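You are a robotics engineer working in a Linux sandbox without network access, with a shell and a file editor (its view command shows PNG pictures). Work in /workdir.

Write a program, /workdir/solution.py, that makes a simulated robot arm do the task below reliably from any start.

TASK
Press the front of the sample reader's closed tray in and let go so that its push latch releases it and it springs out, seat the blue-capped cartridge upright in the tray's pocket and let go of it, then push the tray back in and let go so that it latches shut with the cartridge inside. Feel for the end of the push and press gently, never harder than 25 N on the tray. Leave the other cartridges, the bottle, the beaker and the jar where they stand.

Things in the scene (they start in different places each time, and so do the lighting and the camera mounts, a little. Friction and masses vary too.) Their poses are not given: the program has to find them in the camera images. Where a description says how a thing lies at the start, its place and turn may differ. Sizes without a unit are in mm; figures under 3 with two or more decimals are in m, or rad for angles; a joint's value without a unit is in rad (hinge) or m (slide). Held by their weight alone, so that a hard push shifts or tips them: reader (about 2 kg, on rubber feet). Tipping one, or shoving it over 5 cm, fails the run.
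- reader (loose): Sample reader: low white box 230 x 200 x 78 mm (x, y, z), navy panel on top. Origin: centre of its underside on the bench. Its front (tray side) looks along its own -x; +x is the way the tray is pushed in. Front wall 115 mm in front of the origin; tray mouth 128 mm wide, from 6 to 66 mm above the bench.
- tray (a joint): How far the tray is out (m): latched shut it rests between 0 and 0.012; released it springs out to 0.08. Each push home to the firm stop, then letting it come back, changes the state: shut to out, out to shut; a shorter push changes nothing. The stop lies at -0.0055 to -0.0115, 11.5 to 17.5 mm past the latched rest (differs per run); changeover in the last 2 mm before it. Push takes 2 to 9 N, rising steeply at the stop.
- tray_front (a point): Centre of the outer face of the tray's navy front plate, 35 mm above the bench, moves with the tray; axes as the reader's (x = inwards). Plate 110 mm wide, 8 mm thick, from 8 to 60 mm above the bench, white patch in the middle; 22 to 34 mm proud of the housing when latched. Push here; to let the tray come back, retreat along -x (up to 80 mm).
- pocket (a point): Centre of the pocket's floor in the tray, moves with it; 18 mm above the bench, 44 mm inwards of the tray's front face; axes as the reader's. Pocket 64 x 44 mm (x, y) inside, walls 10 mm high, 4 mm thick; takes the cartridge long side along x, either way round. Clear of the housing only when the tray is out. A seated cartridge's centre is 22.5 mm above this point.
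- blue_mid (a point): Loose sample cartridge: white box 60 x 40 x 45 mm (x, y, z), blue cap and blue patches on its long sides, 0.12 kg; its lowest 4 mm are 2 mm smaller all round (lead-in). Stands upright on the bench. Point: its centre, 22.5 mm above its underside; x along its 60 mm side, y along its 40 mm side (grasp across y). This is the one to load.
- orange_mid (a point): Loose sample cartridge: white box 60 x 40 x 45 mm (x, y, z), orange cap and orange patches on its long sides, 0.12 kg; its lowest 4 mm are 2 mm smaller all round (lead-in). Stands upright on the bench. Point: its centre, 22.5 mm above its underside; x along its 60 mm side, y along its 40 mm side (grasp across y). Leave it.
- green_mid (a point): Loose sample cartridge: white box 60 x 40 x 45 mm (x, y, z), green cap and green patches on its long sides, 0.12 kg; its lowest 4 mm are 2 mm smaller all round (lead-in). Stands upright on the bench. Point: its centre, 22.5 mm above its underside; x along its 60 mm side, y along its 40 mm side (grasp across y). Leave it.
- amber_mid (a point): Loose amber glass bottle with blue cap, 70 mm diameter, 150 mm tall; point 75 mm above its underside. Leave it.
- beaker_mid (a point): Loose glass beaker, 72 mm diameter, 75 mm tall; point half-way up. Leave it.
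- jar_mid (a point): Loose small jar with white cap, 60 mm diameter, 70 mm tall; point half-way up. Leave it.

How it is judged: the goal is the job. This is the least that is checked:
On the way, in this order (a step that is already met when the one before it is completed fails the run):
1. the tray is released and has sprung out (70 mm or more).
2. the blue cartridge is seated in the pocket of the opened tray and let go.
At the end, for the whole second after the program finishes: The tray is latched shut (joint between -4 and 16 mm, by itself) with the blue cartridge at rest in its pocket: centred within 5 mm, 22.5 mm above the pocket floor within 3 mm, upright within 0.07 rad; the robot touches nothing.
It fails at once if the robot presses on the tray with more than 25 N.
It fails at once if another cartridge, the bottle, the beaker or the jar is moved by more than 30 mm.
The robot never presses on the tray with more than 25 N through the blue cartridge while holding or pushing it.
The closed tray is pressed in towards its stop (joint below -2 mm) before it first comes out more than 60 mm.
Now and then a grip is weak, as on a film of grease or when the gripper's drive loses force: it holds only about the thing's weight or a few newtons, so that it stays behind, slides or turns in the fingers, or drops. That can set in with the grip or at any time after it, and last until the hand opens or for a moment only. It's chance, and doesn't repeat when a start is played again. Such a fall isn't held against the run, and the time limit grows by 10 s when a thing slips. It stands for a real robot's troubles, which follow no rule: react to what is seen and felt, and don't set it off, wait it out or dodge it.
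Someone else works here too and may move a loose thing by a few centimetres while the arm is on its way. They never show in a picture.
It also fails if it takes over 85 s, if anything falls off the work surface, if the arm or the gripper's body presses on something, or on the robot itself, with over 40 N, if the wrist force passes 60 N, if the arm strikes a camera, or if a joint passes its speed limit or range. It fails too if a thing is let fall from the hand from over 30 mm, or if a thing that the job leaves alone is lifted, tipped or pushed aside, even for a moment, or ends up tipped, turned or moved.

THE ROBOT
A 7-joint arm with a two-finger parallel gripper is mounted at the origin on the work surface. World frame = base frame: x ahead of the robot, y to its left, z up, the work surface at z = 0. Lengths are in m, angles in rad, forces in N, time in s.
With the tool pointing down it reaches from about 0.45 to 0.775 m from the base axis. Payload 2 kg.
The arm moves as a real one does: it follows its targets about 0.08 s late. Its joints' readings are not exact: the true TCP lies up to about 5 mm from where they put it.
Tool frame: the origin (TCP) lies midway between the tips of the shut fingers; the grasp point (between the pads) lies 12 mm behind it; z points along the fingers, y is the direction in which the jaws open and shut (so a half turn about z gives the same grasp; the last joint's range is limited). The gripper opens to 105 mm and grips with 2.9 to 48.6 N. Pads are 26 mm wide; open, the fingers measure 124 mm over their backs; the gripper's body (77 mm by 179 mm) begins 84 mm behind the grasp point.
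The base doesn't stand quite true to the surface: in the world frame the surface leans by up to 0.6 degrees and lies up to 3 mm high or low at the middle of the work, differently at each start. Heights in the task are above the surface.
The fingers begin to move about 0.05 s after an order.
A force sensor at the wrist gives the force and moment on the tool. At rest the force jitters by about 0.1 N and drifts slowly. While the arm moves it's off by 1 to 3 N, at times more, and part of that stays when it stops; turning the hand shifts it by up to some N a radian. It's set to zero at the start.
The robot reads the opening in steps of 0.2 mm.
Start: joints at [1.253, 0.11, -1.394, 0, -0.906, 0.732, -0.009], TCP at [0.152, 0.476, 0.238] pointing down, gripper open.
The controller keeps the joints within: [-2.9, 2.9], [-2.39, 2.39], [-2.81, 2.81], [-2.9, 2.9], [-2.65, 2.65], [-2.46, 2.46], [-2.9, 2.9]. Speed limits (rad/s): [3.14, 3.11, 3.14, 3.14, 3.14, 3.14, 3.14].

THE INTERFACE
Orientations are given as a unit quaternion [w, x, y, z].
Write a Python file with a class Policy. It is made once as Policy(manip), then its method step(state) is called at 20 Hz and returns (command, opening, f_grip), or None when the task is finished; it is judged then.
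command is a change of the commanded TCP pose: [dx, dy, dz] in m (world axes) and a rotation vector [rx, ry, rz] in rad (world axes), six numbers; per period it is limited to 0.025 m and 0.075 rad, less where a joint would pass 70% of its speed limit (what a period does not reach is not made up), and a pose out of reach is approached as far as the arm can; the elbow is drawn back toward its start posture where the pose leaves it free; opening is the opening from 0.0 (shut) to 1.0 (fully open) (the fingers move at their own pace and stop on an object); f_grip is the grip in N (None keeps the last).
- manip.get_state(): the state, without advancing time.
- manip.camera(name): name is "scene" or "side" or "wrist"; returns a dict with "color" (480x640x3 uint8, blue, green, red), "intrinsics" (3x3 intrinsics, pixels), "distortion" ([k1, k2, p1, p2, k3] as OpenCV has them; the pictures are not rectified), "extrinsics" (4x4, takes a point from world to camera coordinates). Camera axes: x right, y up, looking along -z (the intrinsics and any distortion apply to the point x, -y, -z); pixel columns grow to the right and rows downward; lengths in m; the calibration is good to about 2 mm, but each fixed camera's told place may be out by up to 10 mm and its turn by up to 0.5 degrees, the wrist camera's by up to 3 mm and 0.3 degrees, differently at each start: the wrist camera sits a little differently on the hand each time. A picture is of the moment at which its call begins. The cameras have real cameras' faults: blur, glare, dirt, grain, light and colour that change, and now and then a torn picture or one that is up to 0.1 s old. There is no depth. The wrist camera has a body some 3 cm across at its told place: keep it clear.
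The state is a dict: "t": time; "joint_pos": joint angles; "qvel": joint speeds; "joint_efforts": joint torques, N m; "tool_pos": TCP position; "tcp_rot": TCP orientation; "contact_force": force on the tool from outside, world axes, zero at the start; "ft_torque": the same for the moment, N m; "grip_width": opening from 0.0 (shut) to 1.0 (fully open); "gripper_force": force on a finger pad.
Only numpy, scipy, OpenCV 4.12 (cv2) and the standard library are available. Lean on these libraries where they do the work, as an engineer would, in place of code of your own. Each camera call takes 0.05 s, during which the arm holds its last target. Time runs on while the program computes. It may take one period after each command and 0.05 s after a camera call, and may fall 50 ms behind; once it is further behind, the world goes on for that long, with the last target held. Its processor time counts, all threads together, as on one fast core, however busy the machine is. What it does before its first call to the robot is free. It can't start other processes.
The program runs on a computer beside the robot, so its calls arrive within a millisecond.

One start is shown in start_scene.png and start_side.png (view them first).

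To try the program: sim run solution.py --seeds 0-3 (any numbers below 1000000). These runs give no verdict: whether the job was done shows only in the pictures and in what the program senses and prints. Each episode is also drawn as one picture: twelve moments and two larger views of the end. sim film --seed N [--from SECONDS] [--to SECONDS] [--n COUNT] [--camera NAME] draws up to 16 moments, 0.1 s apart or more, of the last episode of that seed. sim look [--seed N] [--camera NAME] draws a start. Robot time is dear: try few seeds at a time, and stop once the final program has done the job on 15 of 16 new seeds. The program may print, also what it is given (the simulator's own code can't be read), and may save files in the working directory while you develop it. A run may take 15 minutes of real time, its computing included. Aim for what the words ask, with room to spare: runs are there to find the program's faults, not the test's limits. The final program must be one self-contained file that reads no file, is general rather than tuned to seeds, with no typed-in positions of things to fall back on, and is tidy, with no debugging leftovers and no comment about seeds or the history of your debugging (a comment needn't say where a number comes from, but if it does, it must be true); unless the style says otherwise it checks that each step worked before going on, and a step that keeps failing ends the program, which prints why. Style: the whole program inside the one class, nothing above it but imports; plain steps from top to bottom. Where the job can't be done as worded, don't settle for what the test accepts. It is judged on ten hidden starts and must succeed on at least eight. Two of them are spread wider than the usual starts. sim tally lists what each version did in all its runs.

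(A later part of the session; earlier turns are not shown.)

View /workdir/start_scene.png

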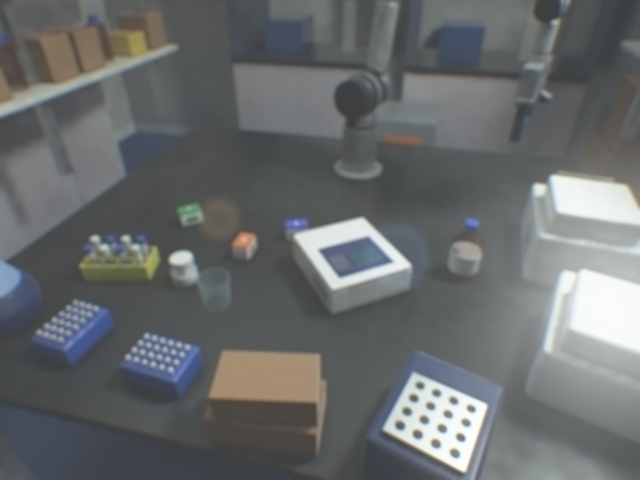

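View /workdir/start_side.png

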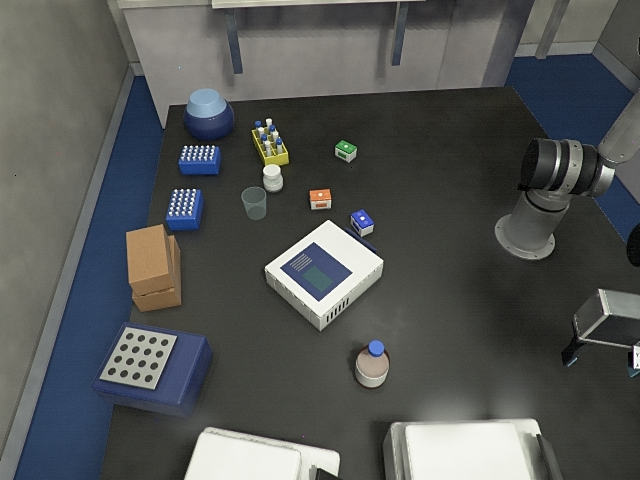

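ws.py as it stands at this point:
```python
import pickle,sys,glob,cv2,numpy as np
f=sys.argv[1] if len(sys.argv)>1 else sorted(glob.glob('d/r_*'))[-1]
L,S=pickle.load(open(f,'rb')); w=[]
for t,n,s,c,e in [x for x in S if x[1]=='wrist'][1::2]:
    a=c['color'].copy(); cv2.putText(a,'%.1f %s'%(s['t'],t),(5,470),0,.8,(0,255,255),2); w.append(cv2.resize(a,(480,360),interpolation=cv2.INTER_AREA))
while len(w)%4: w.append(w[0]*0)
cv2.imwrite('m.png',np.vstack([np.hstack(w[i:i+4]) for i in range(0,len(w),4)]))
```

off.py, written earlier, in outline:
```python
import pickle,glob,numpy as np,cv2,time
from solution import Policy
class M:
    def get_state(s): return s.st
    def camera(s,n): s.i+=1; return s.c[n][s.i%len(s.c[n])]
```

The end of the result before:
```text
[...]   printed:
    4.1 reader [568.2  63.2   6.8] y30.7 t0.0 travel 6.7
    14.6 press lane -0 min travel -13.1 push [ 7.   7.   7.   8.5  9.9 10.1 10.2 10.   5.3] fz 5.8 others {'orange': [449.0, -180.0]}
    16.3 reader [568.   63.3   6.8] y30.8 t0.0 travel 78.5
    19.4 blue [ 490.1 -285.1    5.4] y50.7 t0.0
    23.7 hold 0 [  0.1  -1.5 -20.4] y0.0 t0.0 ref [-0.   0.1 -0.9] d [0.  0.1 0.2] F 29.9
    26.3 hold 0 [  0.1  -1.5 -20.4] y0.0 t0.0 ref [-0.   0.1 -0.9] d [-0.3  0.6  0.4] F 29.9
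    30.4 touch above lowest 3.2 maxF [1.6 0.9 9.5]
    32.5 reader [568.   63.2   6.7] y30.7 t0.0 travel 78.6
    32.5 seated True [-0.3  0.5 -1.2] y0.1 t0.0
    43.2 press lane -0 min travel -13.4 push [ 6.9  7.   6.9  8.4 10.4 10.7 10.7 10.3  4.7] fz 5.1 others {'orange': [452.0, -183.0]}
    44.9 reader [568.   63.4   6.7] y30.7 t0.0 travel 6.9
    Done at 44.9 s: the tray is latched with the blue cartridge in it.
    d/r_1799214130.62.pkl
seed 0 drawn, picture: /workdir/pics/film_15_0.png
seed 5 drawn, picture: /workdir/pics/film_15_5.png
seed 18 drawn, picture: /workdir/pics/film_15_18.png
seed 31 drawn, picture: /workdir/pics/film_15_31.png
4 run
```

```bash
cd /workdir; python3 ws.py d/r_1799214120.14.pkl; python3 - <<'E'
import pickle,cv2,numpy as np
L,S=pickle.load(open('d/r_1799214135.56.pkl','rb'));W=[x for x in S if x[1]=='wrist'][1::2]
a=[w[3]['color'][100:360,170:490] for w in W if w[0]=='inspect']
cv2.imwrite('m0.png',cv2.resize(np.hstack([a[1],a[3],a[4]]),None,fx=2,fy=2,interpolation=cv2.INTER_CUBIC))
E
```

View /workdir/m.png

View /workdir/m0.png

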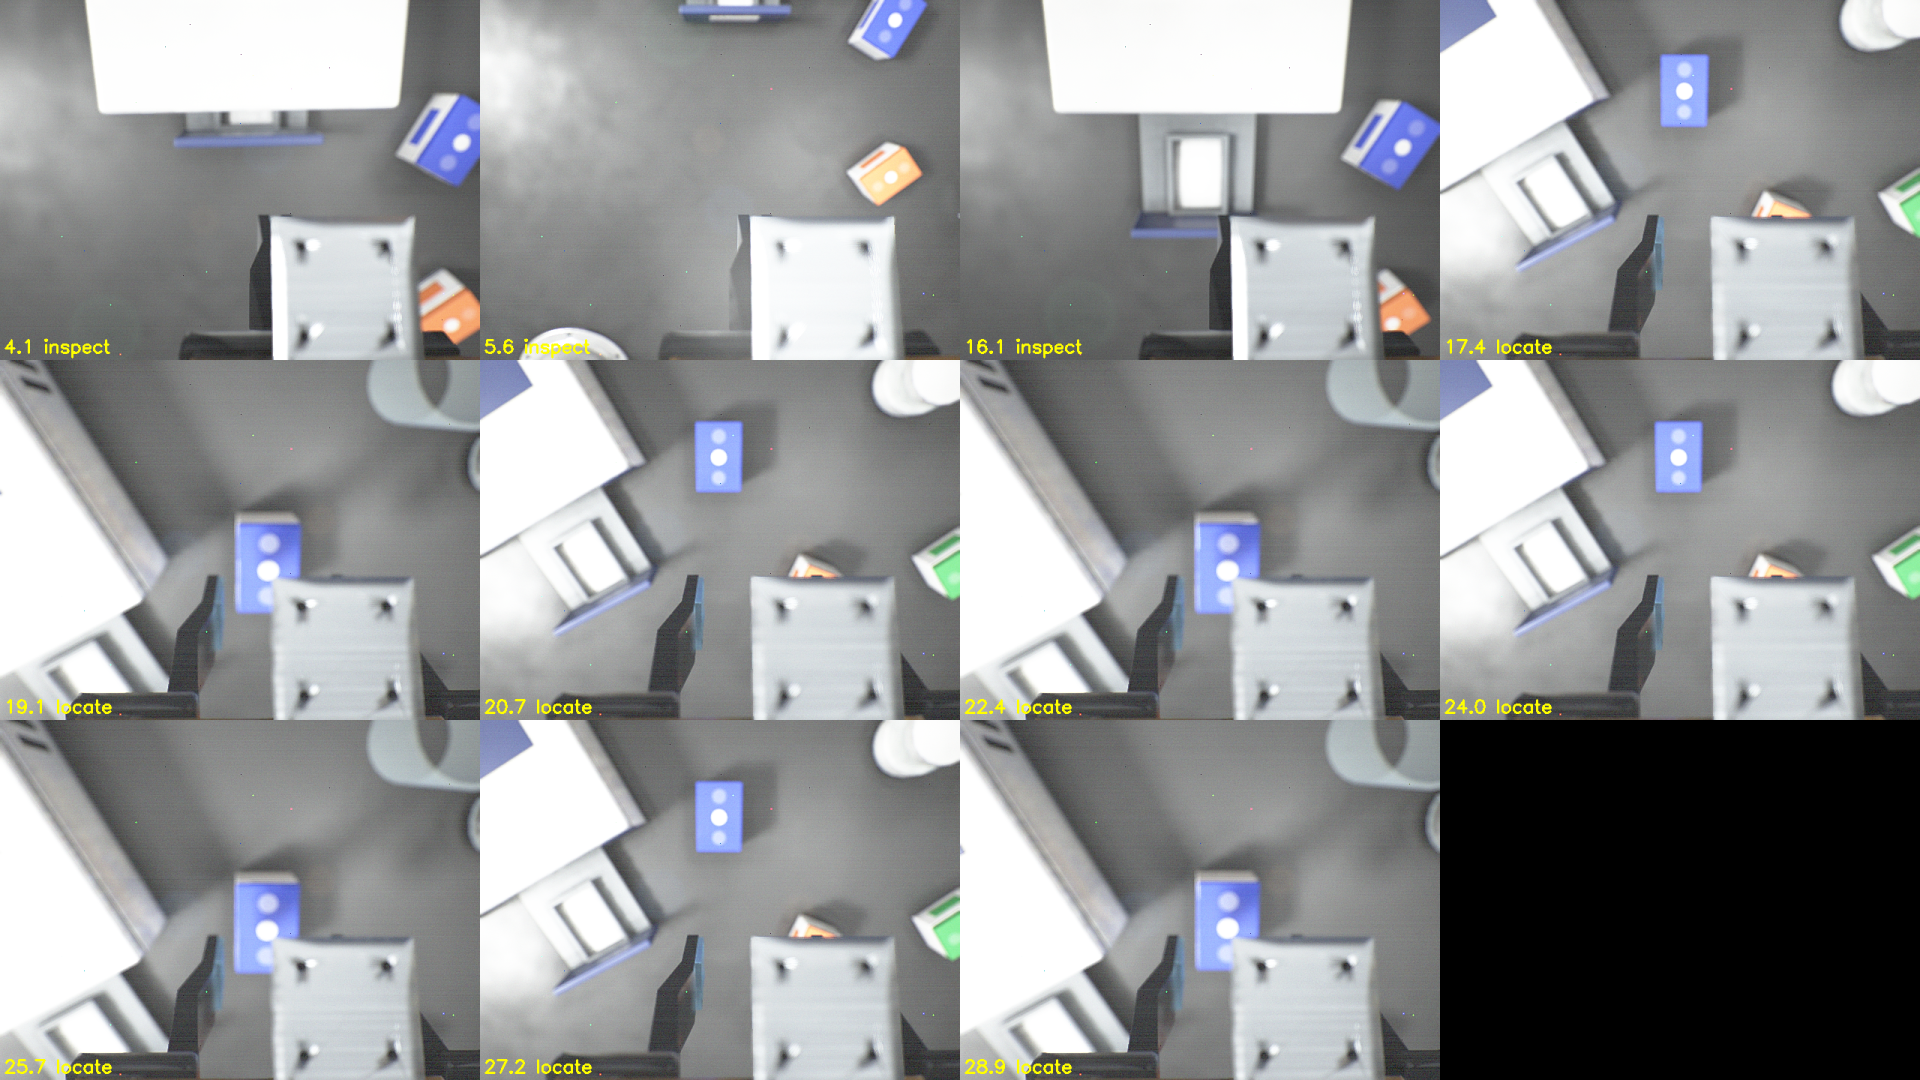

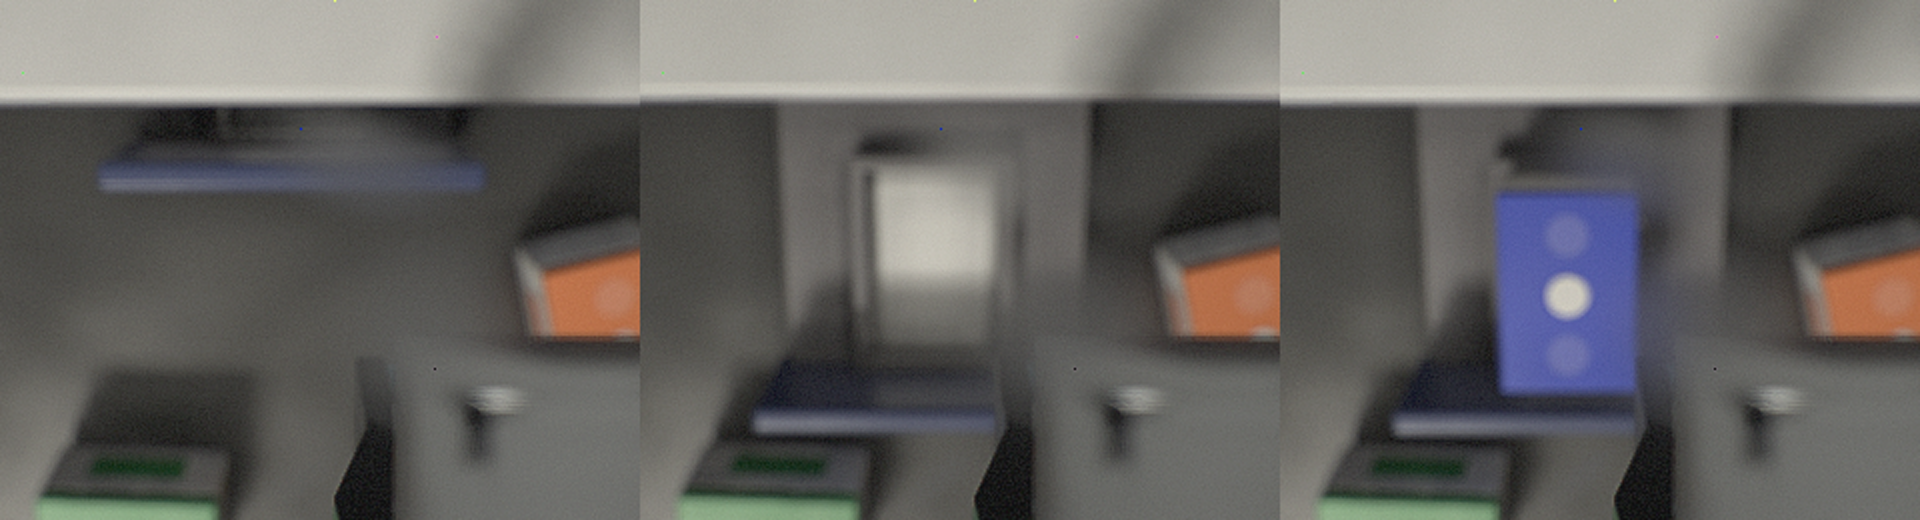

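```bash
cd /workdir; cat > z.py <<'E'
from off import *
from scipy.ndimage import gaussian_filter as gf
def dots(P,sh,pose):
    st=.0005; out=[]
    for x in (-.018,.018):
        v=P.plan_view(sh,'blue',pose@P.frame(x,0,.045,0),(.003,.003),st)
        v=P.plan_view(sh,'blue',pose@P.frame(x,0,.045,0),(.009,.009),st)
        g=np.arange(-18,19)*st; r=np.hypot(*np.meshgrid(g,g))
        X=np.meshgrid(g,g)[0]
        hi=np.median(v[(r>.0075)&(r<.009)]); lo=np.median(v[r<.003])
        w=np.clip((hi-v)/(hi-lo)-.3,0,.4)*(r<.009)
        out.append(x+(w*X).sum()/w.sum())
    return out
for f in sorted(glob.glob('d/r_*')):
    L,S=pickle.load(open(f,'rb')); m=M();m.i=0;m.st=S[0][2];P=Policy(m); print(f)
    W=[x for x in S if x[1]=='wrist']
    for a,b in zip(W[::2],W[1::2]):
        P.reader=b[4]['reader']; z=b[2]['tool_pos'][2]
        if a[4]['held'] is not None or not .125<z<.22: continue
        m.c={'wrist':[a[3],b[3]]};P.state=b[2];sh=P.picture('wrist')
        seated=a[0]=='inspect'
        q=P.find_cartridge(sh,'blue',P.reader[2,3]+.018*seated)
        if q is None: continue
        d=dots(P,sh,q); dep=sh['eye'][2]-q[2,3]-.045; lv=P.reader[2,3]+.018*seated
        print('  %.1f %s outline %.1f  dots %.2f %.2f sep %.2f -> %.1f'%(b[2]['t'],a[0],(q[2,3]-lv)*1e3,d[0]*1e3,d[1]*1e3,(d[1]-d[0])*1e3,(q[2,3]+dep*(1-.036/(d[1]-d[0]))-lv)*1e3))
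    R=P.reader;d=R[:3,0];Q=[l for l in L if l[0]=='press' and l[2]['tool_pos'][2]<R[2,3]+.04 and l[2]['t']>25]
    if Q:
        x=np.array([-(s['tool_pos']-R[:3,3])@d-.151 for _,_,s in Q]);F=np.array([-(s['contact_force']-Q[8][2]['contact_force'])@d for _,_,s in Q]);k=x.argmin()
        print('   close',[(round(a*1e3),round(float(b),1)) for a,b in zip(x[12:k:4],F[12:k:4]) if a>.005])
E
python3 z.py
```

```text
d/r_1799213870.46.pkl
  19.1 locate outline 4.1  dots -17.80 18.51 sep 36.31 -> 6.9
  31.6 inspect outline 2.9  dots -18.82 17.75 sep 36.57 -> 6.9
  43.8 inspect outline -85.4  dots -17.86 16.57 sep 34.43 -> -101.1
   close [(89, 0.3), (86, 0.3), (79, 0.1), (73, 3.6), (66, 4.6), (59, 4.6), (52, 4.0), (45, 5.3), (38, 5.7), (31, 6.8), (25, 6.8), (20, 7.4), (17, 6.7), (15, 6.2), (13, 6.4), (12, 6.4), (10, 6.0), (9, 6.1), (7, 6.5), (5, 6.4)]
d/r_1799213872.13.pkl
  19.1 locate outline 0.7  dots -17.61 18.59 sep 36.21 -> 2.6
  31.8 inspect outline 1.9  dots -18.90 17.60 sep 36.50 -> 5.5
  43.8 inspect outline -65.6  dots -15.29 18.36 sep 33.65 -> -88.3
   close [(89, -0.0), (87, 0.3), (78, 0.5), (72, 4.0), (64, 3.9), (57, 4.5), (50, 4.5), (43, 5.0), (36, 6.6), (30, 7.0), (24, 7.5), (20, 7.5), (16, 5.8), (14, 5.9), (13, 5.9), (11, 6.2), (10, 6.5), (8, 6.4), (7, 6.6), (5, 7.0)]
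d/r_1799213951.55.pkl
  19.9 locate outline 0.4  dots -17.83 19.29 sep 37.12 -> 10.2
  32.8 inspect outline 0.2  dots -18.52 18.19 sep 36.71 -> 5.2
   close [(87, 0.1), (83, -0.2), (76, -0.2), (69, 3.3), (62, 3.6), (55, 4.2), (48, 4.3), (41, 4.9), (34, 5.1), (28, 5.7), (22, 6.8), (19, 6.9), (16, 7.0), (14, 6.5), (13, 6.0), (11, 5.9), (9, 5.9), (8, 5.9), (6, 5.9)]
d/r_1799213962.17.pkl
  4.8 inspect outline -18.4  dots -19.40 16.99 sep 36.38 -> -15.5
  7.3 locate outline 2.2  dots -17.57 18.22 sep 35.80 -> 0.4
  18.8 inspect outline -13.4  dots -17.83 17.63 sep 35.46 -> -17.5
  30.6 inspect outline -14.4  dots -18.00 17.59 sep 35.59 -> -17.5
  32.2 locate outline 0.9  dots -17.58 18.37 sep 35.95 -> 0.4
  44.3 inspect outline -0.8  dots -18.41 17.78 sep 36.19 -> 0.5
  56.4 inspect outline -81.9  dots -18.08 16.42 sep 34.49 -> -96.8
   close [(14, -3.6), (32, -3.9), (49, -4.5), (63, -5.5), (75, -5.6), (83, -6.4), (87, -6.6), (87, -6.7), (86, -6.7), (85, -6.4), (80, -6.8), (74, -2.9), (66, -3.0), (59, -2.4), (52, -2.4), (45, -1.6), (38, -0.7), (31, -0.3), (25, -0.1), (21, 0.2), (18, 0.6), (15, -0.6), (13, -0.5), (12, -0.2), (10, -0.4), (9, -0.0), (7, -0.4), (6, -0.1)]
d/r_1799213963.03.pkl
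  7.5 locate outline 1.1  dots -17.82 18.40 sep 36.23 -> 3.1
  19.0 inspect outline -8.6  dots -17.64 16.31 sep 33.95 -> -24.7
  31.0 inspect outline -8.7  dots -17.86 16.27 sep 34.13 -> -23.4
  32.5 locate outline 1.5  dots -17.85 18.33 sep 36.18 -> 3.1
  44.3 inspect outline 1.8  dots -18.62 17.47 sep 36.09 -> 2.5
   close [(19, -3.2), (36, -4.0), (52, -4.1), (66, -4.3), (78, -5.2), (84, -6.6), (89, -6.2), (89, -6.4), (89, -6.4), (88, -6.0), (81, -6.3), (74, -3.0), (67, -2.7), (60, -2.3), (53, -1.5), (46, -1.1), (39, -0.5), (32, -0.3), (26, 0.2), (21, 0.8), (18, 0.4), (15, -0.3), (14, -0.2), (12, -0.5), (10, -0.1), (9, -0.3), (7, 0.2), (6, 0.1)]
d/r_1799213978.07.pkl
  20.6 locate outline -1.8  dots -17.61 18.40 sep 36.01 -> -1.8
  35.0 locate outline -3.0  dots -18.63 18.49 sep 37.12 -> 6.8
  51.0 locate outline -3.2  dots -19.00 18.48 sep 37.48 -> 9.6
  64.2 locate outline -2.9  dots -18.98 18.46 sep 37.45 -> 9.6
d/r_1799214120.14.pkl
  16.1 inspect outline -6.7  dots -16.19 18.69 sep 34.88 -> -15.2
  17.4 locate outline 11.1  dots -17.03 17.54 sep 34.57 -> -1.5
  20.7 locate outline 11.0  dots -17.03 17.56 sep 34.59 -> -1.6
  24.0 locate outline 10.8  dots -17.03 17.60 sep 34.63 -> -1.5
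  27.2 locate outline 14.3  dots -16.43 17.81 sep 34.24 -> -1.3
d/r_1799214128.23.pkl
  17.6 locate outline -3.7  dots -17.96 18.39 sep 36.35 -> -0.6
  31.4 inspect outline -0.8  dots -18.86 17.63 sep 36.49 -> 2.7
   close [(87, -0.2), (85, -0.1), (78, 3.9), (70, 3.8), (62, 4.1), (55, 4.6), (49, 5.2), (42, 5.2), (35, 6.5), (29, 6.9), (23, 6.8), (19, 5.9), (16, 6.1), (14, 6.3), (12, 6.5), (11, 6.3), (9, 6.8), (8, 6.7), (6, 6.8)]
d/r_1799214130.62.pkl
  18.3 locate outline -0.9  dots -17.70 18.42 sep 36.12 -> 0.2
  19.4 locate outline -1.6  dots -17.97 18.39 sep 36.37 -> 1.1
  32.5 inspect outline -1.4  dots -18.31 17.79 sep 36.09 -> -0.8
   close [(86, -0.2), (84, -0.3), (76, 3.7), (69, 3.5), (61, 3.5), (54, 3.9), (47, 4.1), (40, 4.8), (34, 6.2), (27, 5.9), (22, 6.3), (19, 6.6), (16, 7.0), (14, 6.4), (12, 6.1), (11, 5.7), (9, 5.9), (8, 6.1), (6, 6.0)]
d/r_1799214135.56.pkl
  19.7 locate outline -1.8  dots -17.55 18.42 sep 35.97 -> -2.1
  43.8 inspect outline -2.9  dots -18.71 17.77 sep 36.48 -> 0.5
   close [(82, -0.1), (82, 0.1), (74, 3.2), (65, 4.0), (58, 4.3), (51, 4.5), (44, 4.5), (37, 5.5), (30, 6.5), (24, 6.2), (20, 7.0), (17, 7.0), (15, 6.1), (13, 6.0), (11, 6.1), (10, 6.3), (8, 6.5), (7, 6.3), (5, 6.5)]
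```

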